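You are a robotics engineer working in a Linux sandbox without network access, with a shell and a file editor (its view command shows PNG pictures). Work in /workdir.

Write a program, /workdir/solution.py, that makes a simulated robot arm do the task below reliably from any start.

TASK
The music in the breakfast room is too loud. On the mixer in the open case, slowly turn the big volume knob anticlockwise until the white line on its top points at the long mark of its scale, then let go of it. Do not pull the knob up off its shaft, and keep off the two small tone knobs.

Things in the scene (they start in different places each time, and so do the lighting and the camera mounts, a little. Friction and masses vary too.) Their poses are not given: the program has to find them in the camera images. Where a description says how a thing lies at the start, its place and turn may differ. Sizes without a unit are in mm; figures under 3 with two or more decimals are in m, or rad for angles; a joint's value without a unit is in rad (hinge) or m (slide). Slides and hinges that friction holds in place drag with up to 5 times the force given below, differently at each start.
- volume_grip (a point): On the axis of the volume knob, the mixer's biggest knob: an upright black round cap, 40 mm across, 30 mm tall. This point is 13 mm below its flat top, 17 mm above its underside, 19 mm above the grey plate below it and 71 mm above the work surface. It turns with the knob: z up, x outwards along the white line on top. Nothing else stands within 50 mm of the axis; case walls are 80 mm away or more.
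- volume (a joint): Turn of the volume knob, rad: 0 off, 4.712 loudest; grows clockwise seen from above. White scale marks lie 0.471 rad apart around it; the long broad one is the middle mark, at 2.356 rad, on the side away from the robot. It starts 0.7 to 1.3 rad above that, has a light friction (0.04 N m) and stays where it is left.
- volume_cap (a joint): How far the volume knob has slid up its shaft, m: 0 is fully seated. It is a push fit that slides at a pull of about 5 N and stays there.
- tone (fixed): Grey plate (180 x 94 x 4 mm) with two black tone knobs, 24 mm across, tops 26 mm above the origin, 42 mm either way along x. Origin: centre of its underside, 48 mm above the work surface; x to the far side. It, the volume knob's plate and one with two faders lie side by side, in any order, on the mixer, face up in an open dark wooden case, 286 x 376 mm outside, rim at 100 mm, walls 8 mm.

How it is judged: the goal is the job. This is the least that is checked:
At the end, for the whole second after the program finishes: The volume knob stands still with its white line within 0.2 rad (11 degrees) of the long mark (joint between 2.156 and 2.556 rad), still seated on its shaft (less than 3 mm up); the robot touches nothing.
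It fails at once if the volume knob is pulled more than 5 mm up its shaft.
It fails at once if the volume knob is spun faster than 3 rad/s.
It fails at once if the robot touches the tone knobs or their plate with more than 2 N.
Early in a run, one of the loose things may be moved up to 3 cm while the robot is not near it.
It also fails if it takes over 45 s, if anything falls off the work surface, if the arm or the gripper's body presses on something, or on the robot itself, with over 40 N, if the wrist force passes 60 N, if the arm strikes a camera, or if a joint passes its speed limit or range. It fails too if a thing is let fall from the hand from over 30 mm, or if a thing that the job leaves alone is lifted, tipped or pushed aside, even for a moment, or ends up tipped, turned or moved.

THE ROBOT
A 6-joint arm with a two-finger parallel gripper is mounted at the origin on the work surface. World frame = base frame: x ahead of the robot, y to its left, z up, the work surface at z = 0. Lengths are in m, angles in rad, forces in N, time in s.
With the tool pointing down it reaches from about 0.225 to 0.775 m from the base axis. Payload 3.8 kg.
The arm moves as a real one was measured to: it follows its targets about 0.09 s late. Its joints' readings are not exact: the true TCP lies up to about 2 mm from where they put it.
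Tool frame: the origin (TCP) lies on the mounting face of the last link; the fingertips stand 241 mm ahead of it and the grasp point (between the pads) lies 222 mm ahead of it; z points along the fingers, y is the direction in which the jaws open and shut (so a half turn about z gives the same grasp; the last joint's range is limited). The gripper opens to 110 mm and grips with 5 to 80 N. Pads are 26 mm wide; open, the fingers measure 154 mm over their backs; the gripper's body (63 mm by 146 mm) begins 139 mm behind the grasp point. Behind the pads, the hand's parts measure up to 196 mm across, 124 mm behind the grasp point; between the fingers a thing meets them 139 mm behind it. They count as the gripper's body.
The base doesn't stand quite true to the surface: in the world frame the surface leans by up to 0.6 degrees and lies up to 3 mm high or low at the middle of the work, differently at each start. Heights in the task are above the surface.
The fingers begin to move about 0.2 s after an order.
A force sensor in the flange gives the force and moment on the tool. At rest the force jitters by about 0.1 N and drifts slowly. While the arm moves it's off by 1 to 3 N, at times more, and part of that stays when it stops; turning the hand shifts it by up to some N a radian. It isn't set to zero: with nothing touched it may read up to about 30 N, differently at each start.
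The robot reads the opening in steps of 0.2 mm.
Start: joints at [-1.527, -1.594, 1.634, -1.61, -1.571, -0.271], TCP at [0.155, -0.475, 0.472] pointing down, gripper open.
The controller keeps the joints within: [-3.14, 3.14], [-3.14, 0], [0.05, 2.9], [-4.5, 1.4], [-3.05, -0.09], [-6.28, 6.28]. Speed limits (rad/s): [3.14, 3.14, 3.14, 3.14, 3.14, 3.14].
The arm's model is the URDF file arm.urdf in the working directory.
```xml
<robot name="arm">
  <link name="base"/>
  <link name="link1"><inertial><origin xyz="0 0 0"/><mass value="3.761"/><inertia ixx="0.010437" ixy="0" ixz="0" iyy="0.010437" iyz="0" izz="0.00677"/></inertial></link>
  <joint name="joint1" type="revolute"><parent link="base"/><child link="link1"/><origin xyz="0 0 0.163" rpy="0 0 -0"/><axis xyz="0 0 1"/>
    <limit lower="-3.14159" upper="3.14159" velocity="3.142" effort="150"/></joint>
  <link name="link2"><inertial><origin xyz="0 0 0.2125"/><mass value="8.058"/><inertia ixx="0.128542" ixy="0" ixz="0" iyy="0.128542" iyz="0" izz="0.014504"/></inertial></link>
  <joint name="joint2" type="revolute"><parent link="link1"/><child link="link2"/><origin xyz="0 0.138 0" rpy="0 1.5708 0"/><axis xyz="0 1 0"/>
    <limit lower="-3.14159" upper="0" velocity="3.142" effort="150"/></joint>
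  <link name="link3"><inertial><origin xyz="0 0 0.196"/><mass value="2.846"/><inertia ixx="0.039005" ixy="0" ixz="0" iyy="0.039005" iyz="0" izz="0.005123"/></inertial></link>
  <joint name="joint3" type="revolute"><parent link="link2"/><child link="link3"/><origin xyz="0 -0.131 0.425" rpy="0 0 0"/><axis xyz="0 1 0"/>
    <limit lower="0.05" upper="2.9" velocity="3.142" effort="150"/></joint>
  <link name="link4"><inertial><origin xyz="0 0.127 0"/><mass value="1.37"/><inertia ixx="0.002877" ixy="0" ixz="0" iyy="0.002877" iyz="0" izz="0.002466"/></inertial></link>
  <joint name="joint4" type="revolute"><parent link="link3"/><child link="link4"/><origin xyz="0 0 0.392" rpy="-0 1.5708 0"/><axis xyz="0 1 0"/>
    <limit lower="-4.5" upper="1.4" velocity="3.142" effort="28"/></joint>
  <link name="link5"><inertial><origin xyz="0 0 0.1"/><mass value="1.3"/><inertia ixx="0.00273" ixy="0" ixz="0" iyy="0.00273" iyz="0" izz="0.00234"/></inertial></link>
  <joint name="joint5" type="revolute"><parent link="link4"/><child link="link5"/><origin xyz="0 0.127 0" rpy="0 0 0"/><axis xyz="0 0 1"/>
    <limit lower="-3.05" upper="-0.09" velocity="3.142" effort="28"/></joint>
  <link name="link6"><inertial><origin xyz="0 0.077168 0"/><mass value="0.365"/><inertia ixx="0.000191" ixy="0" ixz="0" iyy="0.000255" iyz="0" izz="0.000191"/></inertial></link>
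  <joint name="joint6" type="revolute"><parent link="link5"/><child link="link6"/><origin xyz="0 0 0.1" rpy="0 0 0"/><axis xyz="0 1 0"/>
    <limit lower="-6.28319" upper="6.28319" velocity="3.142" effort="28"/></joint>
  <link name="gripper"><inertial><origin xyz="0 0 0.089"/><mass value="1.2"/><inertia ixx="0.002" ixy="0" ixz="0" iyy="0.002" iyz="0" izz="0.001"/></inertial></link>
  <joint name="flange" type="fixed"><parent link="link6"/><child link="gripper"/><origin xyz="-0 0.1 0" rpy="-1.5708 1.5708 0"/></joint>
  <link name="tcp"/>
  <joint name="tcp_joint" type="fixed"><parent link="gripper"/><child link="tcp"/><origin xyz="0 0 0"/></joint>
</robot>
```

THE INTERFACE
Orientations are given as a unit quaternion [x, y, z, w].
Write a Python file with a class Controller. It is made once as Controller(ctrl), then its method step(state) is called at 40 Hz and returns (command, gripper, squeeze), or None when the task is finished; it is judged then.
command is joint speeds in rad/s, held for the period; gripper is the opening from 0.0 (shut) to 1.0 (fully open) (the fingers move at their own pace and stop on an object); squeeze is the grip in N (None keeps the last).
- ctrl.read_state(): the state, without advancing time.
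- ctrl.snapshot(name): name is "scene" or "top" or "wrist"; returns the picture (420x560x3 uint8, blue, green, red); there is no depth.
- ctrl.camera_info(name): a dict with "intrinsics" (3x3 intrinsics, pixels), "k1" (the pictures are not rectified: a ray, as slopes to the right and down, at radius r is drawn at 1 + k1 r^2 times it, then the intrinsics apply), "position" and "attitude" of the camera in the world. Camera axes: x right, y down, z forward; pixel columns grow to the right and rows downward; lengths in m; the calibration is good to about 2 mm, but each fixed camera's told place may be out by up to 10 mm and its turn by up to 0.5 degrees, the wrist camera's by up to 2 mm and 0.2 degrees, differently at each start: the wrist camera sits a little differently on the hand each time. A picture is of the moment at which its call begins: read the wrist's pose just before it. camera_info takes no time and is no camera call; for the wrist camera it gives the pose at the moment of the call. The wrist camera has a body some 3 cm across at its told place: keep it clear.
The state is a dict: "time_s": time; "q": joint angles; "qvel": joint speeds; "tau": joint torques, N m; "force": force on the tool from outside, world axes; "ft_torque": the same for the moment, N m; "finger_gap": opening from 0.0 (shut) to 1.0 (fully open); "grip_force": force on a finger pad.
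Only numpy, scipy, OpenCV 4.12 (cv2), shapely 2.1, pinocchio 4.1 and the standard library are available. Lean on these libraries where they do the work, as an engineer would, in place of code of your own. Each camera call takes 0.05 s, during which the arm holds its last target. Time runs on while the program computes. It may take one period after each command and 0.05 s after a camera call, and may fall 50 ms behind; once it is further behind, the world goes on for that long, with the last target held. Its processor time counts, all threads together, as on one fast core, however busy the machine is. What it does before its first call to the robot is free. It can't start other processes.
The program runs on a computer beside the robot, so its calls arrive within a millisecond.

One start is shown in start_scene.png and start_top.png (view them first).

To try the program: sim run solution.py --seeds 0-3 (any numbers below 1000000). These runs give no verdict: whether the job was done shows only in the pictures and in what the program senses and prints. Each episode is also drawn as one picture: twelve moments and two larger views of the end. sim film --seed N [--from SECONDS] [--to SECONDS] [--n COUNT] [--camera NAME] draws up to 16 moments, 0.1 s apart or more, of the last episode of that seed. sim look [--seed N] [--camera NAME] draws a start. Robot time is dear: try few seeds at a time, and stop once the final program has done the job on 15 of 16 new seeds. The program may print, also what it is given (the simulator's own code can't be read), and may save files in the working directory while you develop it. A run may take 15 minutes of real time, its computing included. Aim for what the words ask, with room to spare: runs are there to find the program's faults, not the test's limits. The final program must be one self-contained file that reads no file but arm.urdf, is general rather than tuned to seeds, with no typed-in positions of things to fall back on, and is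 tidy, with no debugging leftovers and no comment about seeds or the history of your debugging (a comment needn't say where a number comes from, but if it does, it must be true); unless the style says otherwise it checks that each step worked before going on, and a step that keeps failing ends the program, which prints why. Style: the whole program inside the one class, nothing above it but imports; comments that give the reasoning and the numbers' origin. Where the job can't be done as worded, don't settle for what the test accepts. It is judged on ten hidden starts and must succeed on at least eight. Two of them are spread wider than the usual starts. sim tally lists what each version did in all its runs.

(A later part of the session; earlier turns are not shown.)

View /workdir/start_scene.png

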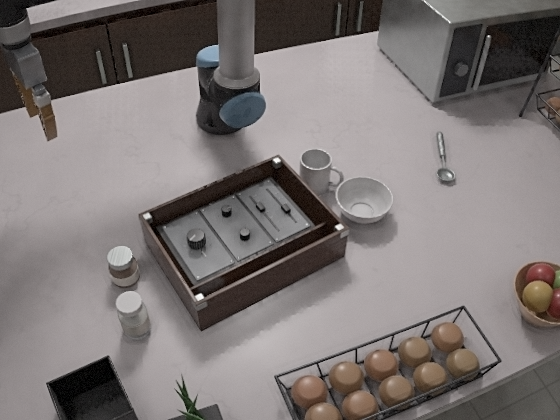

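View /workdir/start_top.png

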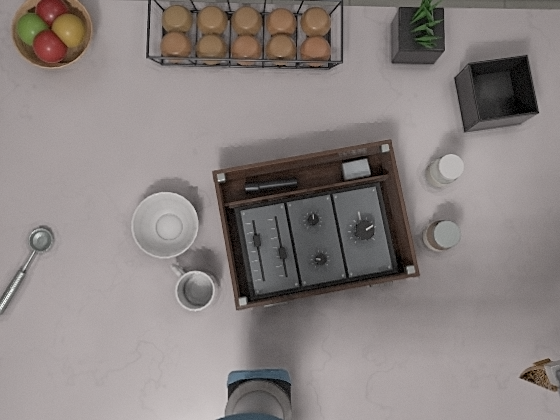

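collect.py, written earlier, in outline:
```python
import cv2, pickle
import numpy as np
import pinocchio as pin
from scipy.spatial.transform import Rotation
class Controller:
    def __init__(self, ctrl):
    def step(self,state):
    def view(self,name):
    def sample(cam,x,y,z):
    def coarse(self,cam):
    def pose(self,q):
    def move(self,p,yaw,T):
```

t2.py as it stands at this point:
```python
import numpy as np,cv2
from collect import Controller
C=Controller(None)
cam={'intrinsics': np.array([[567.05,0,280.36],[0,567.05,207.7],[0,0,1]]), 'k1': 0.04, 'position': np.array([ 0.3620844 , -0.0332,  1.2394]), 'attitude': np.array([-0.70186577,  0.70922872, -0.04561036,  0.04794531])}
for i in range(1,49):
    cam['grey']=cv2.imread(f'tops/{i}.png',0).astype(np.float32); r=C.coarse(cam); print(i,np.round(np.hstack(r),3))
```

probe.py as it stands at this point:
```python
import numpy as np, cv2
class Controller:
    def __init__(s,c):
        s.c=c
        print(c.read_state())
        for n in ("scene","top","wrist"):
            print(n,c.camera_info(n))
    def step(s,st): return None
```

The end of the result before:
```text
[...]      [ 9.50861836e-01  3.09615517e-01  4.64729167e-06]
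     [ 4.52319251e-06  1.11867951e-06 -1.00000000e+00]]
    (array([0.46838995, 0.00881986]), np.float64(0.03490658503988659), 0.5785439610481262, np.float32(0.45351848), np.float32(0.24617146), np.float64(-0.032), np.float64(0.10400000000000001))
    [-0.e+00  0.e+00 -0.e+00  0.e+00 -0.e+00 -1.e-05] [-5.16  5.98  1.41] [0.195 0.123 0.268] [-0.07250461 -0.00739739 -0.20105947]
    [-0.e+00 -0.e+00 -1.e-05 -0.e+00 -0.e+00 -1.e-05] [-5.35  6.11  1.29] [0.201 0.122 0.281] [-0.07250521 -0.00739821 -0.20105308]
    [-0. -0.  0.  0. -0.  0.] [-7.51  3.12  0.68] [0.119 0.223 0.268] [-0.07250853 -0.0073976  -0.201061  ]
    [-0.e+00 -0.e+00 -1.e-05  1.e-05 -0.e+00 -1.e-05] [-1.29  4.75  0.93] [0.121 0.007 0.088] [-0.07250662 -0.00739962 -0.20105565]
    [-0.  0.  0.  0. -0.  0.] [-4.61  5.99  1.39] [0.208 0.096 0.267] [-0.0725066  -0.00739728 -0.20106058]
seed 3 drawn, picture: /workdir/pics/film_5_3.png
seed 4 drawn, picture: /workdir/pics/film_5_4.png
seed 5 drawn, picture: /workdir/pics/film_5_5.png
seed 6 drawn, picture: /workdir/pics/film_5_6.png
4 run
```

```bash
cd /workdir; cat > t3.py <<'E'
import pickle,glob,cv2,numpy as np
from collect import Controller as C
rows=[];r2=[]
for f in sorted(glob.glob('data/*.pk')):
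    xy,yaw,V=pickle.load(open(f,'rb'))
    a=-np.arange(-160,160)*.0004
    rows.append(np.hstack([C.sample(v,xy[0]+a[:,None],xy[1]+a[None],.084) for v in V])*1.5)
    r2.append(np.hstack([V[i]['im'] for i in (0,1,4)]))
cv2.imwrite('m.png',np.vstack(rows));cv2.imwrite('m2.png',np.vstack(r2[:2]))
E
python3 t3.py
```

View /workdir/m.png

View /workdir/m2.png

```text
[ WARN:0@0.318] global loadsave.cpp:1063 imwrite_ Unsupported depth image for selected encoder is fallbacked to CV_8U.
```

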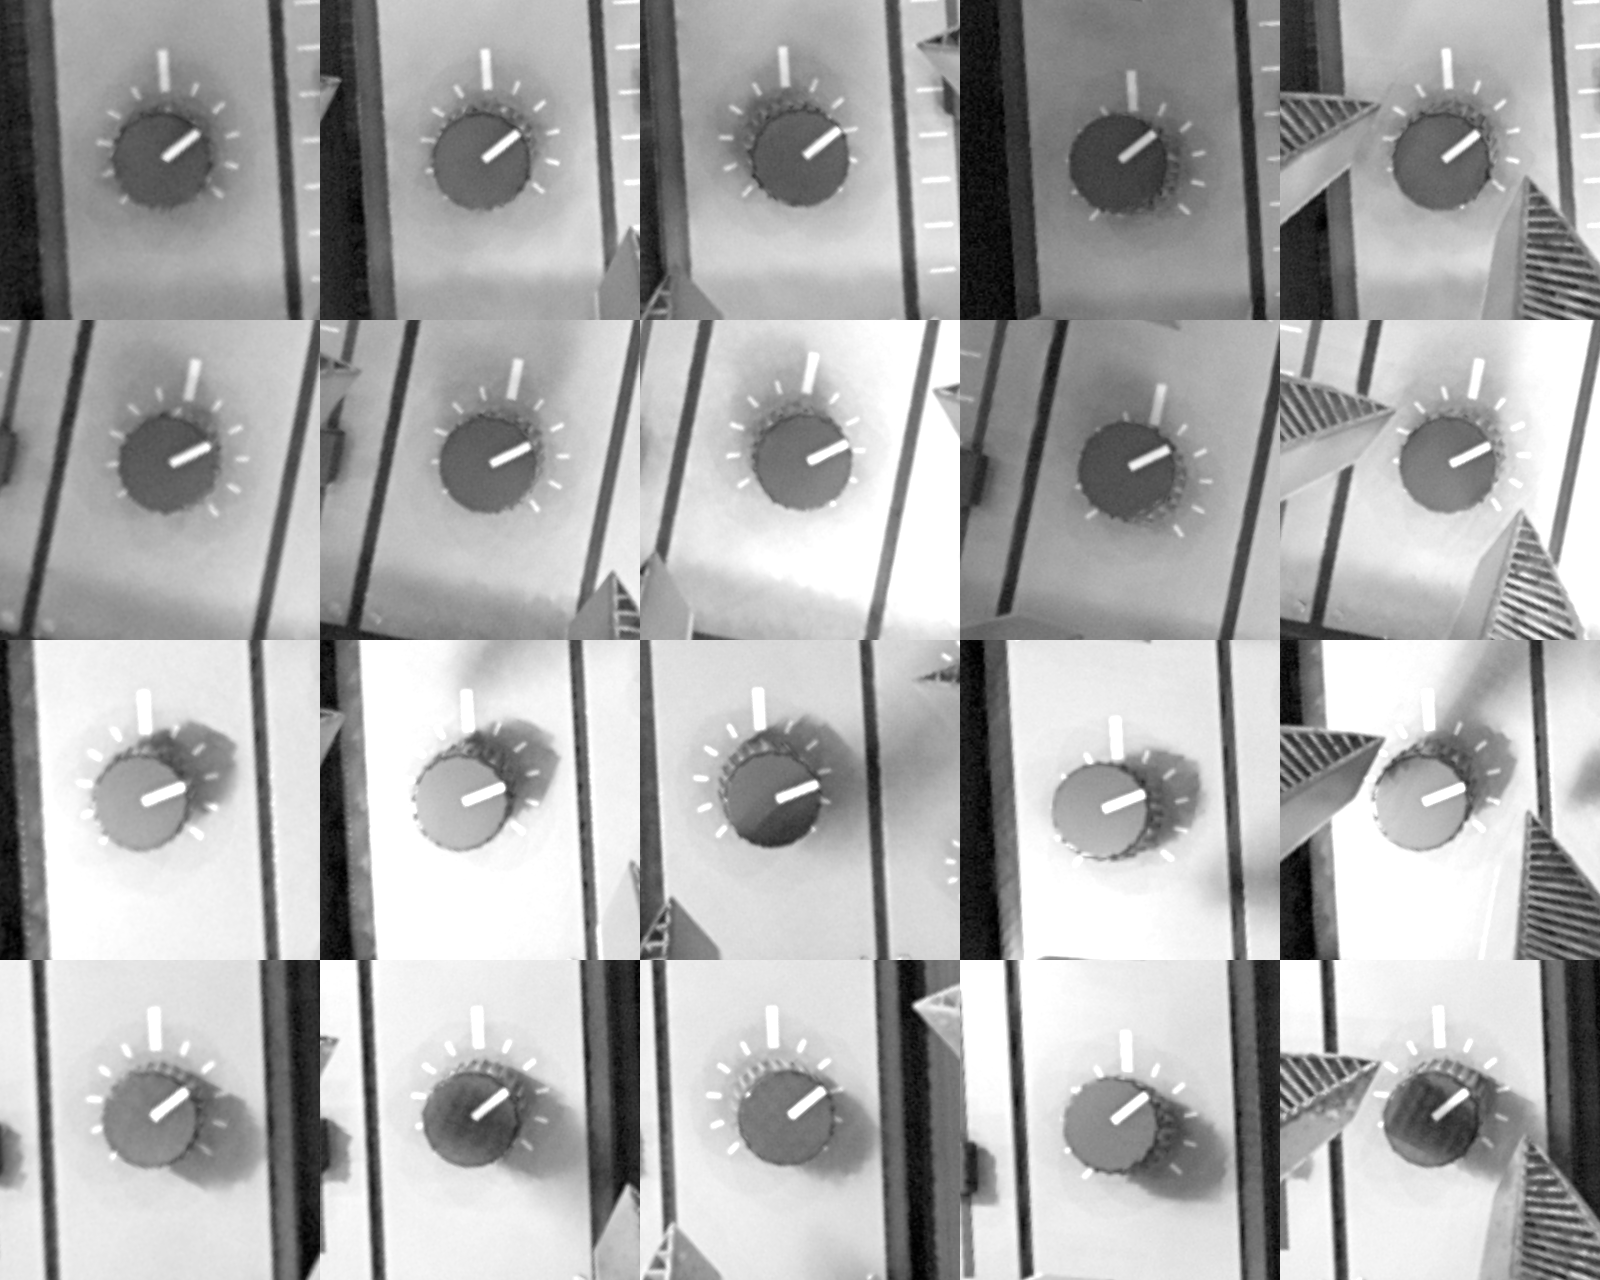

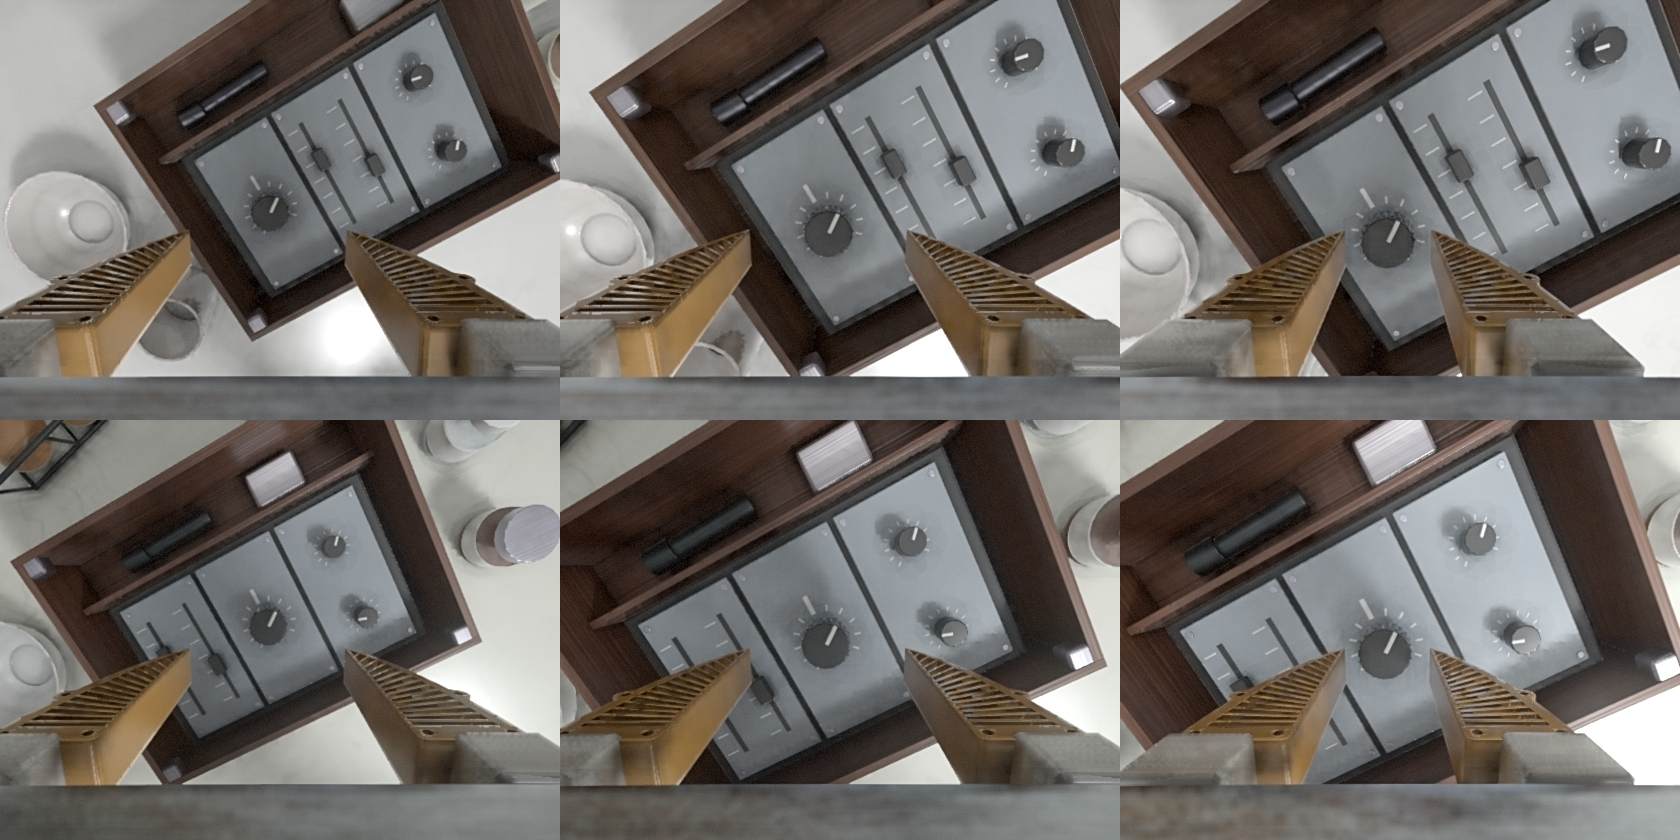

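```bash
cd /workdir; cat > t4.py <<'E'
import pickle,glob,cv2,numpy as np
from collect import Controller as C
from scipy.optimize import minimize
from scipy.ndimage import map_coordinates
rows=[];prof=[]
for f in sorted(glob.glob('data/*.pk')):
    xy,yaw,V=pickle.load(open(f,'rb'))
    for v in V[1:3]:
        c=.0005;a=np.arange(-160,161)*c
        P=C.sample(v,xy[0]+a[:,None],xy[1]+a[None],.052)
        T=cv2.GaussianBlur(cv2.morphologyEx(P,cv2.MORPH_TOPHAT,np.ones((15,15))),(0,0),1.5)
        k=np.r_[np.repeat(np.arange(-4,5),3),0,0,0,0]*.4712; r=np.r_[np.tile([.026,.028,.03],9),.033,.036,.039,.042]
        fn=lambda p:-map_coordinates(T,[160+p[0]+r*np.cos(k+p[2])/c,160+p[1]+r*np.sin(k+p[2])/c],order=1).mean()
        p=min(((i,j,yaw+d) for i in range(-30,31,2) for j in range(-30,31,2) for d in (-.08,-.04,0,.04,.08)),key=fn)
        p=minimize(fn,p,method='Nelder-Mead').x; ce=xy+p[:2]*c
        u=-np.arange(-250,200)[:,None]*.0002;w=-np.arange(-200,200)[None]*.0002;y=p[2]
        rows.append(C.sample(v,ce[0]+u*np.cos(y)-w*np.sin(y),ce[1]+u*np.sin(y)+w*np.cos(y),.052))
        rr=np.arange(20,50)*.001
        for kk in (0,2,-2):
            print(kk,C.sample(v,ce[0]+rr[None]*np.cos(y+kk*.4712),ce[1]+rr[None]*np.sin(y+kk*.4712),.052)[0].astype(int).tolist())
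cv2.imwrite('m.png',np.vstack([np.hstack(rows[:4]),np.hstack(rows[4:])]).astype('uint8'))
E
python3 t4.py
```

View /workdir/m.png

```text
0 [79, 86, 92, 95, 92, 110, 151, 162, 161, 160, 160, 160, 159, 160, 160, 162, 164, 166, 166, 170, 170, 170, 173, 162, 132, 118, 118, 121, 122, 122]
2 [55, 67, 62, 78, 91, 108, 135, 140, 142, 147, 150, 138, 118, 112, 110, 113, 114, 116, 119, 117, 116, 117, 118, 119, 122, 123, 123, 123, 124, 123]
-2 [81, 88, 94, 97, 99, 120, 150, 154, 159, 156, 158, 143, 116, 108, 109, 109, 113, 116, 118, 118, 119, 120, 122, 122, 123, 123, 123, 124, 124, 125]
0 [72, 70, 69, 70, 70, 85, 120, 142, 145, 146, 144, 145, 146, 149, 151, 151, 152, 152, 153, 154, 157, 161, 162, 157, 134, 111, 109, 111, 114, 115]
2 [67, 68, 75, 76, 81, 100, 119, 135, 136, 135, 135, 129, 105, 95, 96, 97, 99, 100, 102, 104, 104, 106, 106, 105, 106, 109, 109, 107, 109, 110]
-2 [56, 57, 81, 90, 97, 108, 127, 140, 142, 148, 151, 145, 126, 109, 112, 115, 117, 117, 119, 120, 121, 120, 119, 122, 121, 124, 124, 124, 124, 125]
0 [76, 83, 89, 91, 88, 117, 145, 148, 148, 149, 149, 149, 148, 147, 147, 149, 152, 155, 159, 160, 160, 162, 162, 146, 119, 109, 112, 114, 116, 116]
2 [54, 72, 78, 81, 89, 113, 131, 133, 132, 134, 138, 122, 103, 99, 100, 101, 103, 105, 106, 106, 109, 111, 117, 115, 117, 119, 119, 118, 118, 118]
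-2 [85, 97, 108, 111, 116, 135, 160, 165, 168, 168, 169, 155, 132, 126, 126, 129, 132, 135, 137, 140, 140, 138, 139, 140, 142, 142, 142, 142, 141, 143]
0 [98, 98, 97, 95, 103, 134, 164, 166, 168, 168, 169, 172, 175, 176, 174, 174, 177, 181, 181, 186, 191, 198, 201, 184, 153, 147, 149, 151, 153, 151]
2 [93, 97, 95, 96, 103, 121, 145, 150, 154, 157, 152, 138, 121, 118, 121, 123, 125, 125, 129, 132, 137, 138, 139, 141, 143, 145, 143, 142, 143, 144]
-2 [66, 74, 96, 133, 141, 157, 172, 175, 178, 182, 181, 171, 152, 151, 158, 159, 159, 159, 160, 160, 162, 165, 167, 171, 171, 172, 173, 174, 174, 175]
0 [63, 67, 95, 127, 151, 193, 226, 232, 231, 230, 229, 229, 227, 227, 228, 229, 228, 225, 225, 224, 223, 223, 221, 198, 157, 140, 138, 137, 137, 137]
2 [92, 121, 144, 156, 162, 189, 210, 217, 220, 219, 218, 194, 175, 170, 170, 171, 173, 175, 176, 175, 177, 179, 181, 180, 180, 181, 181, 181, 181, 181]
-2 [62, 66, 65, 67, 71, 100, 127, 135, 132, 138, 133, 121, 97, 90, 92, 96, 101, 106, 110, 112, 127, 145, 157, 160, 162, 162, 162, 163, 164, 164]
0 [76, 63, 59, 77, 121, 187, 208, 211, 209, 210, 210, 211, 214, 217, 216, 217, 217, 217, 219, 221, 222, 223, 222, 191, 152, 144, 145, 146, 146, 143]
2 [119, 123, 124, 122, 132, 175, 201, 197, 197, 201, 190, 165, 142, 137, 139, 139, 141, 142, 143, 146, 145, 149, 149, 147, 148, 149, 149, 151, 152, 150]
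-2 [56, 67, 65, 66, 68, 90, 111, 113, 114, 117, 116, 100, 83, 80, 85, 90, 89, 90, 94, 103, 122, 135, 138, 139, 139, 141, 141, 141, 141, 143]
0 [127, 135, 139, 138, 142, 182, 210, 214, 213, 212, 213, 212, 212, 212, 212, 216, 219, 220, 221, 223, 224, 224, 222, 198, 164, 155, 157, 158, 157, 158]
2 [122, 134, 136, 141, 151, 177, 201, 202, 202, 204, 203, 177, 154, 152, 153, 153, 154, 156, 157, 158, 159, 162, 163, 163, 163, 163, 162, 162, 162, 163]
-2 [80, 77, 82, 110, 132, 179, 199, 211, 205, 205, 202, 174, 149, 146, 146, 148, 152, 153, 155, 155, 155, 155, 155, 155, 154, 154, 155, 155, 155, 155]
0 [128, 125, 123, 125, 139, 178, 203, 205, 203, 203, 203, 206, 209, 210, 210, 210, 210, 210, 211, 213, 216, 216, 214, 185, 154, 147, 149, 150, 150, 151]
2 [130, 122, 124, 129, 136, 169, 190, 194, 196, 198, 196, 165, 141, 142, 143, 146, 147, 148, 150, 152, 153, 153, 155, 154, 154, 153, 153, 154, 155, 154]
-2 [92, 111, 114, 115, 128, 172, 197, 195, 197, 195, 187, 163, 144, 144, 147, 147, 145, 144, 145, 146, 146, 147, 149, 150, 151, 151, 150, 150, 151, 151]
```

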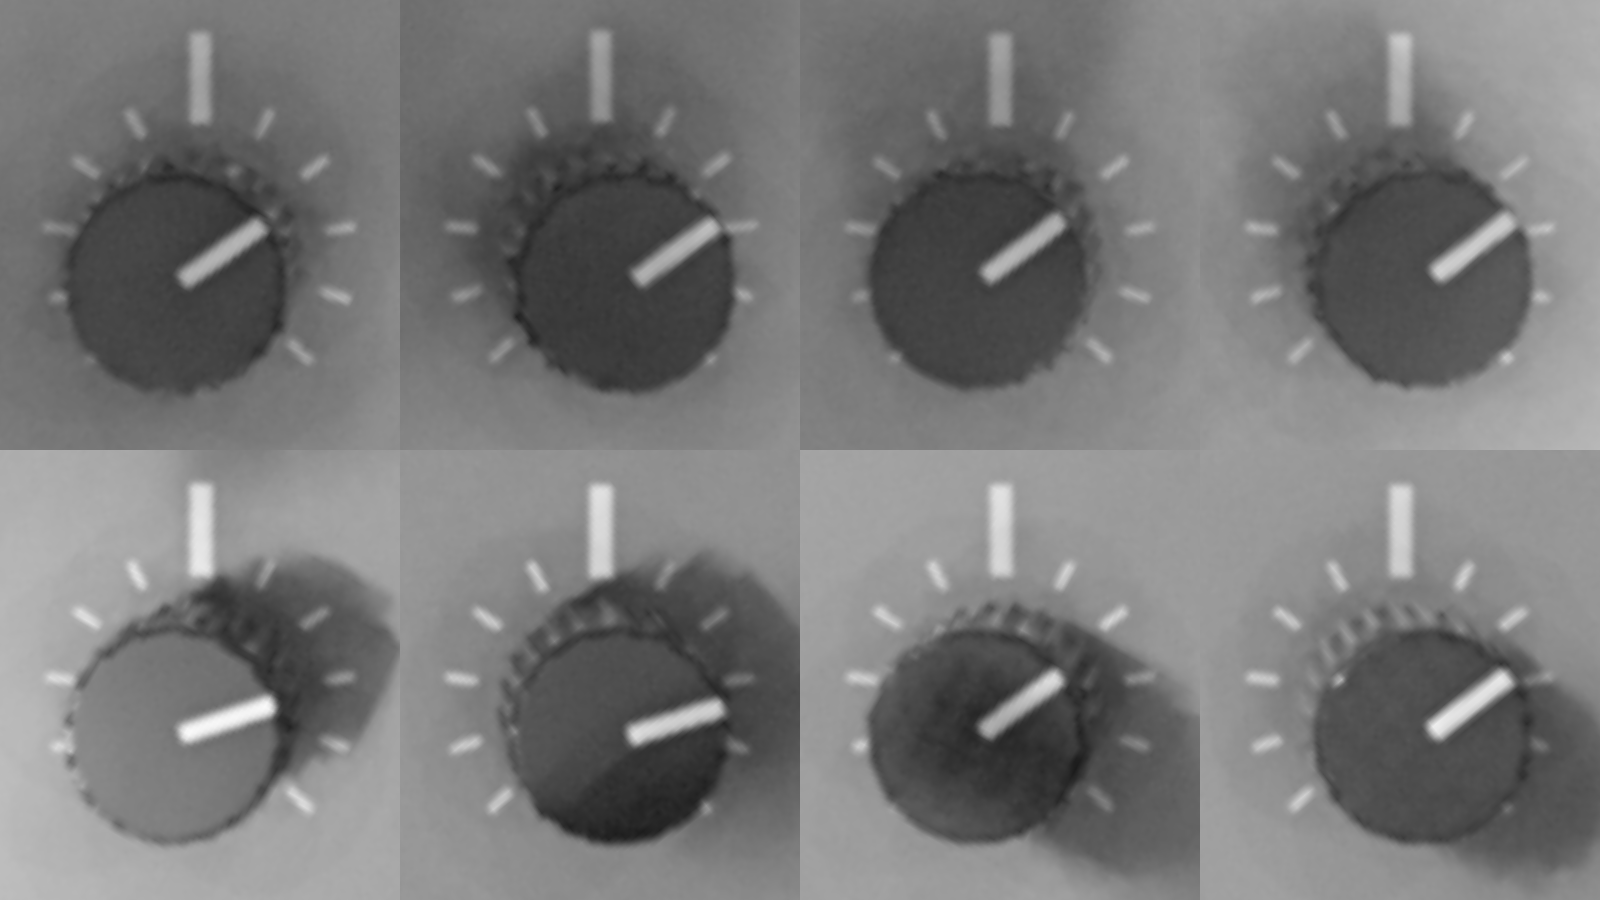

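```bash
cd /workdir; cat > solution.py <<'E'
import cv2
import numpy as np
import pinocchio as pin
from scipy.ndimage import map_coordinates
from scipy.optimize import minimize
from scipy.spatial.transform import Rotation


class Controller:
    """Turns the mixer's volume knob down to the long mark of its scale.

    The top camera finds the case and, roughly, the knob. The wrist camera then
    reads the printed scale, which gives the knob's axis better than its outline
    does (the cap is glossy and merges with its shadow), and the white line.
    The hand grips from above, turns about the axis, lets go, rises and reads
    the knob again; it grips anew if the line is not yet on the mark.

    The job is a generator that yields one joint speed command per period.
    Directions are angles about world z, anticlockwise seen from above. The
    hand's "heading" is the direction of tool -x, the wrist camera's side.
    """

    class Failure(Exception):
        """A step did not work; the text says why."""

    # The robot and the scene, from the task description (m, rad, s).
    PERIOD = 0.025
    GRASP_AHEAD = 0.222
    FULL_GAP = 0.110
    KNOB_DIAMETER = 0.040
    KNOB_TOP_Z = 0.084
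    PLATE_Z = 0.052
    MARK_PITCH = 0.471
    CASE_HALF = (0.143, 0.188)

    # Measured in camera pictures: the three plates together, and radii that
    # lie on the short marks (25-31 mm), on the part of the long mark beyond
    # them (up to 43 mm) and on the knob's white line.
    PANEL_HALF = (0.090, 0.148)
    PANEL_SHIFT = -0.030  # from the middle of the case, towards the robot
    SHORT_RADII = (0.026, 0.028, 0.030)
    LONG_RADII = (0.033, 0.035, 0.037, 0.039, 0.041)
    LINE_RADII = (0.007, 0.009, 0.011, 0.013, 0.015, 0.017)

    # Heights of the grasp point; the fingertips reach 19 mm lower.
    TRAVEL_Z = 0.250  # as at the start, well above the crockery
    HOVER_Z = 0.145   # tips 26 mm above the case's rim
    GRIP_Z = 0.082    # tips 11 mm above the plate, 21 mm down the knob's side

    # 11 mm clear of the knob on each side, well inside the free 50 mm radius.
    APPROACH_GAP = 0.062
    # The worst drag, 0.2 N m at 20 mm radius, needs 5 N of friction per pad.
    # One squeeze per attempt, harder each time in case the pads slipped.
    SQUEEZES = (20.0, 30.0, 40.0)
    TURN_RATE = 0.5        # peak, rad/s: "slowly", a sixth of the limit
    ON_MARK = 0.07         # the line then points within the long mark's width
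    BUMP_FORCE = 12.0      # clear of the sensor's errors in motion, N
    BIND_FORCE = 35.0      # on the held knob; the wrist's limit is 60 N
    LAST_ATTEMPT_S = 30.0  # a later attempt might not end within the 45 s

    def __init__(self, ctrl):
        cv2.setNumThreads(1)
        self.ctrl = ctrl
        self.model = pin.buildModelFromUrdf("arm.urdf")
        self.data = self.model.createData()
        self.tcp = self.model.getFrameId("tcp")
        self.state = ctrl.read_state()
        self.q = np.array(self.state["q"])  # target: the sum of all commands
        self.gap = self.FULL_GAP
        self.squeeze = self.SQUEEZES[0]
        self.job = self.run()

    def step(self, state):
        self.state = state
        speeds = next(self.job, None)
        if speeds is None:
            return None
        return speeds, self.gap / self.FULL_GAP, self.squeeze

    # ---------------------------------------------------------------- the job

    def run(self):
        try:
            yield from self.turn_down()
        except self.Failure as failure:
            print(f"Stopped: {failure}.")
            yield from self.withdraw()

    def turn_down(self):
        centre, mark = yield from self.approach()
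        axis, mark, to_turn = yield from self.survey(centre, mark)
        for squeeze in self.SQUEEZES:
            if self.state["time_s"] > self.LAST_ATTEMPT_S:
                break
            self.squeeze = squeeze
            try:
                yield from self.grip_and_turn(axis, mark, to_turn)
            except self.Failure as failure:
                print(f"Attempt failed: {failure}.")
                yield from self.withdraw()
                axis, mark, to_turn = yield from self.survey(axis, mark)
            else:
                yield from self.withdraw()
                _, _, to_turn = yield from self.inspect(axis, mark)
            if abs(to_turn) < self.ON_MARK:
                print(f"Done: the line is {to_turn:+.3f} rad from the long mark.")
                return
        raise self.Failure(f"the line is still {to_turn:+.2f} rad from the long mark")

    def approach(self):
        """Hover over the knob; return its rough centre and the mark's direction."""
        home, home_heading = self.hand_pose()
        for _ in range(3):
            found = self.find_knob(self.take_view("top"))
            if found is None:
                yield from self.wait(0.5)
                continue
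            centre, far_side = found
            yield from self.move([*centre, self.TRAVEL_Z], far_side, speed=0.45)
            yield from self.move([*centre, self.HOVER_Z], far_side, limit=self.BUMP_FORCE)
            try:
                centre, mark, _ = yield from self.inspect(centre, far_side)
                return centre, mark
            except self.Failure:
                # Clear the top camera's view for another search.
                yield from self.move([*centre, self.TRAVEL_Z], far_side)
                yield from self.move(home, home_heading, speed=0.45)
        raise self.Failure("the volume knob was not found")

    def inspect(self, centre, mark):
        """Read the dial from above; turn the hand if glare or shadow spoils it."""
        yield from self.set_gap(self.FULL_GAP)
        for swing in (0.0, -0.5, 0.5):
            yield from self.move([*centre, self.HOVER_Z], mark + swing)
            dial = self.read_dial(self.take_view("wrist"), centre, mark)
            if dial is not None:
                return dial
        raise self.Failure("the wrist camera cannot read the knob and its scale")

    def survey(self, centre, mark):
        """Return the knob's axis, the mark's direction and the turn needed.

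        Errors in the camera's mount and the surface's height shift the seen
        centre by a vector that turns with the hand, while the axis stays put:
        seen = axis + shift * exp(i heading), in complex numbers. Two headings
        tell the two apart and a third one checks the result.
        """
        yield from self.set_gap(self.FULL_GAP)
        readings = []
        for swing in (0.0, 0.8, -0.8, -0.4, 0.4):
            yield from self.move([*centre, self.HOVER_Z], mark + swing)
            dial = self.read_dial(self.take_view("wrist"), centre, mark)
            if dial is not None:
                readings.append((swing, *dial))
            if len(readings) < 3:
                continue
            swings, seen, marks, turns = map(np.array, zip(*readings))
            seen = seen @ [1, 1j]
            terms = np.c_[np.ones(len(swings)), np.exp(1j * swings)]
            fit = np.linalg.lstsq(terms, seen, rcond=None)[0]
            if np.median(abs(terms @ fit - seen)) < 0.001:
                axis = np.array([fit[0].real, fit[0].imag])
                return axis, np.median(marks), np.median(turns)
        raise self.Failure("too few views agree on where the knob is")

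    def grip_and_turn(self, axis, mark, to_turn):
        # Grip with the camera over the line, so that it ends up over the mark.
        grip, line = [*axis, self.GRIP_Z], mark - to_turn
        self.gap = self.APPROACH_GAP
        yield from self.move([*axis, self.HOVER_Z], line)
        yield from self.set_gap(self.APPROACH_GAP)
        yield from self.move(grip, line, speed=0.08, limit=self.BUMP_FORCE)
        yield from self.close_on_knob()
        yield from self.move(grip, mark, rate=self.TURN_RATE, limit=self.BIND_FORCE)

    def withdraw(self):
        """Let go, and only then rise, so that the cap cannot be pulled up."""
        point, heading = self.hand_pose()
        if point[2] > self.HOVER_Z - 0.001:
            return
        yield from self.set_gap(self.APPROACH_GAP)
        yield from self.move([*point[:2], self.HOVER_Z], heading)

    # ----------------------------------------------------------------- motion

    @staticmethod
    def wrap(angle):
        return (angle + np.pi) % (2 * np.pi) - np.pi

    def hand_pose(self):
        """The commanded grasp point and heading."""
        pin.framesForwardKinematics(self.model, self.data, self.q)
        tool = self.data.oMf[self.tcp]
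        x, _, z = tool.rotation.T
        return tool.translation + self.GRASP_AHEAD * z, np.arctan2(-x[1], -x[0])

    def joints_for(self, point, heading):
        """Inverse kinematics, tool pointing down: Newton steps from the last target."""
        down = Rotation.from_euler("yz", [np.pi, heading]).as_matrix()
        goal = pin.SE3(down, np.add(point, [0, 0, self.GRASP_AHEAD]))
        q = self.q.copy()
        for _ in range(3):
            jacobian = pin.computeFrameJacobian(self.model, self.data, q, self.tcp)
            pin.framesForwardKinematics(self.model, self.data, q)
            q += np.linalg.solve(jacobian, pin.log6(self.data.oMf[self.tcp].actInv(goal)).vector)
        if np.any(q < self.model.lowerPositionLimit) or np.any(q > self.model.upperPositionLimit):
            raise self.Failure("the move would leave a joint's range")
        if np.any(abs(q - self.q) > 0.9 * self.model.velocityLimit * self.PERIOD):
            raise self.Failure("the move would be too fast for a joint")
        return q

    def move(self, point, heading, speed=0.2, rate=1.6, limit=np.inf):
        """Move the grasp point smoothly; fail if the force changes by over `limit`.

        The path is even in radius and bearing about the base, so it never cuts
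        close to it. `speed` and `rate` are the peaks of travel and of turning.
        """
        def polar(p, direction):
            bearing = np.arctan2(p[1], p[0])
            return np.array([np.hypot(p[0], p[1]), bearing, p[2], self.wrap(direction - bearing)])

        here, facing = self.hand_pose()
        start = polar(here, facing)
        change = polar(point, heading) - start
        # A minimum-jerk profile peaks at 1.875 times its mean speed.
        duration = 1.875 * max(np.linalg.norm(point - here) / speed, abs(change[[1, 3]]).max() / rate)
        steps = int(np.ceil(max(duration, 0.3) / self.PERIOD))
        unloaded = np.array(self.state["force"])
        for s in np.arange(1, steps + 1) / steps:
            load = np.linalg.norm(self.state["force"] - unloaded)
            if load > limit:
                raise self.Failure(f"the hand met a force of {load:.0f} N")
            radius, bearing, z, twist = start + change * s**3 * (10 - 15 * s + 6 * s**2)
            q = self.joints_for([radius * np.cos(bearing), radius * np.sin(bearing), z], bearing + twist)
            speeds, self.q = (q - self.q) / self.PERIOD, q
            yield speeds
        yield from self.wait(0.2)  # the arm follows about 0.09 s late

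    def wait(self, seconds):
        for _ in range(round(seconds / self.PERIOD)):
            yield np.zeros(6)

    def wait_until(self, condition, complaint):
        deadline = self.state["time_s"] + 2.0
        while not condition():
            if self.state["time_s"] > deadline:
                raise self.Failure(complaint)
            yield np.zeros(6)

    def measured_gap(self):
        return self.state["finger_gap"] * self.FULL_GAP

    def set_gap(self, gap):
        self.gap = gap
        yield from self.wait_until(lambda: abs(self.measured_gap() - gap) < 0.003, "the fingers are stuck")

    def close_on_knob(self):
        # Creep in at 40 mm/s, so that the pads do not strike the cap.
        while self.gap > self.KNOB_DIAMETER - 0.006:
            self.gap -= 0.040 * self.PERIOD
            yield np.zeros(6)
        self.gap = 0.0
        yield from self.wait_until(lambda: self.state["grip_force"] > 0.6 * self.squeeze, "the grip did not build up")
        yield from self.wait(0.3)
        if abs(self.measured_gap() - self.KNOB_DIAMETER) > 0.006:
            raise self.Failure(f"the fingers shut to {1000 * self.measured_gap():.0f} mm, not on the knob")

    # ----------------------------------------------------------------- vision

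    def take_view(self, name):
        """A camera's calibration and its picture as log brightness, in which a
        difference is a contrast that hardly depends on the lighting."""
        view = dict(self.ctrl.camera_info(name))
        grey = cv2.cvtColor(self.ctrl.snapshot(name), cv2.COLOR_BGR2GRAY)
        view["picture"] = np.log(grey.astype(np.float32) + 10)  # 10 damps noise in the blacks
        return view

    @staticmethod
    def sample(view, x, y, z):
        """The picture's values at a 2-D array of world points."""
        points = np.stack(np.broadcast_arrays(x, y, z), axis=-1)
        rays = (points - view["position"]) @ Rotation.from_quat(view["attitude"]).as_matrix()
        slopes = rays[..., :2] / rays[..., 2:]
        slopes *= 1 + view["k1"] * (slopes**2).sum(axis=-1, keepdims=True)
        intrinsics = np.asarray(view["intrinsics"])
        pixels = (slopes @ intrinsics[:2, :2].T + intrinsics[:2, 2]).astype(np.float32)
        picture = view["picture"]
        return cv2.remap(picture, pixels, None, cv2.INTER_LINEAR, borderValue=float(picture.mean()))

    @staticmethod
    def place(origin, direction, along, across):
        """x and y of points given along and across a direction from an origin."""
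        c, s = np.cos(direction), np.sin(direction)
        return origin[0] + c * along - s * across, origin[1] + s * along + c * across

    def find_case(self, view):
        """Match a dark frame between light plates and a light worktop.

        Return the contrast, the case's middle and the direction of its far side.
        """
        cell, margin = 0.006, 0.025
        xs, ys = np.arange(-0.15, 1.0, cell), np.arange(-0.85, 0.85, cell)
        plan = self.sample(view, xs[:, None], ys, 0.08)  # between the plates and the rim
        grid = np.arange(-45, 46) * cell
        matches = []
        for direction in np.radians(np.arange(-90, 91, 4)):
            u, v = self.place((0, 0), -direction, grid[:, None], grid)
            outside = np.maximum(abs(u) - self.CASE_HALF[0], abs(v) - self.CASE_HALF[1])
            plates = (abs(u - self.PANEL_SHIFT) < self.PANEL_HALF[0]) & (abs(v) < self.PANEL_HALF[1])
            worktop = (outside > 0) & (outside < margin)
            wood = (outside <= 0) & ~plates
            kernel = (plates / plates.sum() + worktop / worktop.sum()) / 2 - wood / wood.sum()
            _, contrast, _, (j, i) = cv2.minMaxLoc(cv2.filter2D(plan, -1, kernel.astype(np.float32)))
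            matches.append((contrast, (xs[i], ys[j]), direction))
        return max(matches)

    def find_knob(self, view):
        """The big dark disc on the plates' midline and the case's direction, or None."""
        case_contrast, middle, direction = self.find_case(view)
        cell = 0.002
        u, v = np.arange(-32, 33)[:, None] * cell, np.arange(-85, 86) * cell
        x, y = self.place(middle, direction, u + self.PANEL_SHIFT, v)
        plan = self.sample(view, x, y, 0.075)  # through the cap's upper half
        plan = cv2.morphologyEx(plan, cv2.MORPH_OPEN, np.ones((5, 5)))  # wipes out the white lines
        grid = np.arange(-20, 21) * cell
        r = np.hypot(grid[:, None], grid) / (self.KNOB_DIAMETER / 2)
        disc, ring = r < 0.95, (r > 1.2) & (r < 2)
        contrast = cv2.filter2D(plan, -1, (ring / ring.sum() - disc / disc.sum()).astype(np.float32))
        # The tone knobs stand 42 mm off the midline, outside this strip.
        contrast[(abs(u) > 0.022) | (abs(v) > 0.125)] = 0
        best = np.unravel_index(contrast.argmax(), contrast.shape)
        # Both limits are about half the weakest contrast seen in sample pictures.
        if case_contrast < 0.28 or contrast[best] < 0.17:
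            return None
        return np.array([x[best], y[best]]), direction

    def fit_scale(self, view, centre, mark):
        """Fit the scale's centre and direction, within 45 mm and 0.3 rad of a guess."""
        cell, half, reach = 0.0005, 180, 90
        grid = np.arange(-half, half + 1) * cell
        plan = self.sample(view, centre[0] + grid[:, None], centre[1] + grid, self.PLATE_Z)
        # Keep light things under 7.5 mm wide, capped so that no glint outweighs the marks.
        thin = cv2.morphologyEx(plan, cv2.MORPH_TOPHAT, cv2.getStructuringElement(cv2.MORPH_ELLIPSE, (15, 15)))
        thin = cv2.GaussianBlur(np.minimum(thin, 0.3), (0, 0), 1.5)

        # The last mark on either side is left out: the knob often hides it.
        spots = [(k * self.MARK_PITCH, r) for k in range(-4, 5) for r in self.SHORT_RADII]
        angles, radii = np.array(spots + [(0, r) for r in self.LONG_RADII]).T

        def cells(i, j, direction):
            return np.array(self.place((i, j), direction + angles, radii / cell, 0))

        matches = []
        for direction in mark + np.linspace(-0.3, 0.3, 15):
            # Light on the marks, none halfway between them.
            kernel = np.zeros((2 * reach + 1,) * 2, np.float32)
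            for weight, offset in ((1, 0), (-0.5, self.MARK_PITCH / 2), (-0.5, -self.MARK_PITCH / 2)):
                kernel[tuple(np.rint(cells(reach, reach, direction + offset)).astype(int))] += weight
            _, score, _, (j, i) = cv2.minMaxLoc(cv2.matchTemplate(thin, kernel, cv2.TM_CCORR))
            matches.append((score, i + reach, j + reach, direction))
        guess = np.array(max(matches)[1:])
        fit = minimize(lambda p: -map_coordinates(thin, cells(*p), order=1).sum(), guess, method="Nelder-Mead",
                       options={"initial_simplex": np.vstack([guess, guess + np.diag([1, 1, 0.02])])}).x
        return centre + (fit[:2] - half) * cell, fit[2]

    def spoke_contrast(self, view, centre, z, directions, radii, width):
        """For each direction, how much lighter a radial stripe is than both its sides."""
        def stripe(across):
            x, y = self.place(centre, np.reshape(directions, (-1, 1)), np.array(radii), across)
            return self.sample(view, x, y, z)

        beside = width / 2 + 0.0015  # past the blur of the stripe's edge
        return (stripe(0) - np.maximum(stripe(beside), stripe(-beside))).mean(axis=1)

    def read_dial(self, view, centre, mark):
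        """Return the scale's centre, the long mark's direction and the anticlockwise
        turn from the line to the mark; None unless all are plainly seen."""
        centre, mark = self.fit_scale(view, centre, mark)
        others = mark + self.MARK_PITCH * np.r_[-4:0, 1:5]
        shorts = self.spoke_contrast(view, centre, self.PLATE_Z, others, self.SHORT_RADII, 0.002)
        long = self.spoke_contrast(view, centre, self.PLATE_Z, mark, self.LONG_RADII, 0.0045)[0]
        turns = np.arange(-5, 5, 0.02) * self.MARK_PITCH  # the knob's whole travel
        line = self.spoke_contrast(view, centre, self.KNOB_TOP_Z, mark - turns, self.LINE_RADII, 0.0035)
        if np.sum(shorts > 0.04) < 6 or long < 0.06 or line.max() < 0.12:
            return None
        # The peak is flat-topped: take the centroid of its upper half.
        peak = np.maximum(line - line.max() / 2, 0) * (abs(turns - turns[line.argmax()]) < 0.3)
        return centre, mark, np.average(turns, weights=peak)
E
cat > t5.py <<'E'
import pickle,glob,cv2,numpy as np,time
from solution import Controller
C=Controller.__new__(Controller)
cam={'intrinsics': np.array([[567.05,0,280.36],[0,567.05,207.7],[0,0,1]]), 'k1': 0.04, 'position': np.array([ 0.3620844 , -0.0332,  1.2394]), 'attitude': np.array([-0.70186577,  0.70922872, -0.04561036,  0.04794531])}
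import collect; O=collect.Controller(None); d=[]
for i in range(1,49):
    cam['grey']=cv2.imread(f'tops/{i}.png',0).astype(np.float32); cam['picture']=np.log(cam['grey']+10)
    d.append(round(1000*np.linalg.norm(C.find_knob(cam)[0]-O.coarse(cam)[0])))
print(d)
for f in sorted(glob.glob('data/*.pk')):
    xy,yaw,V=pickle.load(open(f,'rb'));print(f)
    for v in V:
        v['picture']=np.log(v['grey']+10);t=time.process_time()
        r=C.read_dial(v,xy,yaw); t=time.process_time()-t
        r2=C.read_dial(v,xy+[.025,-.025],yaw+.15)
        print(r and np.round([*(r[0]-xy)*1000,r[1],r[2]],3),r2 and np.round([*(r2[0]-xy)*1000,r2[1],r2[2]],3),[C.read_dial(v,xy+o,yaw) for o in ([0,.1],[0,-.1],[.04,-.1],[0,-.2])],round(t,3))
E
python3 t5.py
cat > mkdev.sh <<'E'
sed 's/^class Controller:/class Base:/' solution.py > dev.py
cat >> dev.py <<'F'

import pickle
class Controller(Base):
    def __init__(s,c):
        super().__init__(c); s.log=[]; s.V=[]
    def step(s,st):
        r=super().step(st)
        p,h=s.hand_pose()
        s.log.append([st['time_s'],*p,h,*st['force'],*st['ft_torque'],st['finger_gap']*110,st['grip_force']])
        if r is None:
            s.V.append((s.take_view('wrist'),None))
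            pickle.dump((np.array(s.log),s.V),open(f'runs/{p[0]:.3f}_{p[1]:.3f}.pk','wb')); print(f'{p[0]:.3f}_{p[1]:.3f}')
        return r
    def read_dial(s,v,c,m):
        r=super().read_dial(v,c,m); s.V.append((v,r))
        print(round(s.state['time_s'],1),r and np.round([*r[0]*1000,r[1],r[2]],3).tolist()); return r
F
E
mkdir -p runs; sh mkdev.sh
```

```text
[3, 3, 3, 3, 2, 3, 3, 3, 0, 3, 3, 3, 3, 3, 3, 3, 3, 3, 3, 4, 3, 3, 3, 3, 3, 3, 3, 3, 3, 3, 3, 4, 2, 3, 3, 3, 3, 3, 3, 2, 3, 3, 3, 3, 3, 3, 3, 3]
data/0.468_0.009.pk
[-0.853  0.063  0.063  0.946] [-0.853  0.063  0.063  0.946] [None, None, None, None] 0.095
[-1.075  0.1    0.063  0.953] [-1.076  0.1    0.063  0.953] [None, None, None, None] 0.074
[ 0.408 -0.249  0.064  0.957] [ 0.408 -0.249  0.064  0.957] [None, None, None, None] 0.082
None None [None, None, None, None] 0.072
[-1.106  0.139  0.062  0.961] [-1.106  0.138  0.062  0.961] [None, None, None, None] 0.081
data/0.546_0.121.pk
[ 5.56  -2.525 -0.195  0.908] [ 5.56  -2.525 -0.195  0.908] [None, None, None, None] 0.07
[ 5.537 -2.521 -0.195  0.913] [ 5.532 -2.53  -0.195  0.912] [None, None, None, None] 0.067
[ 6.484 -1.665 -0.193  0.913] [ 6.483 -1.672 -0.193  0.913] [None, None, None, None] 0.069
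[ 4.385 -1.993 -0.2    0.923] [ 4.384 -1.992 -0.2    0.923] [None, None, None, None] 0.063
[ 5.497 -2.55  -0.196  0.906] [ 5.497 -2.55  -0.196  0.906] [None, None, None, None] 0.074
data/0.551_0.247.pk
[-1.308  8.839  0.054  1.255] [-1.292  8.853  0.053  1.256] [None, None, None, None] 0.075
[-1.362  8.84   0.055  1.261] [-1.362  8.84   0.055  1.261] [None, None, None, None] 0.062
[-0.142 11.265  0.057  1.265] [-0.142 11.265  0.057  1.265] [None, None, None, None] 0.071
[-4.215  9.042  0.051  1.261] [-4.215  9.042  0.051  1.261] [None, None, None, None] 0.071
[-1.442  8.844  0.058  1.261] [-1.442  8.845  0.058  1.261] [None, None, None, None] 0.066
data/0.607_-0.209.pk
[0.2   4.849 0.04  0.964] [0.201 4.849 0.04  0.965] [None, None, None, None] 0.061
[0.159 4.806 0.039 0.968] [0.101 4.702 0.042 0.962] [None, None, None, None] 0.067
[0.807 5.721 0.044 0.954] [0.807 5.721 0.044 0.954] [None, None, None, None] 0.065
[-1.116  4.856  0.04   0.984] [-1.116  4.856  0.04   0.984] [None, None, None, None] 0.072
[0.099 4.621 0.042 0.959] [0.099 4.621 0.042 0.959] [None, None, None, None] 0.075
```

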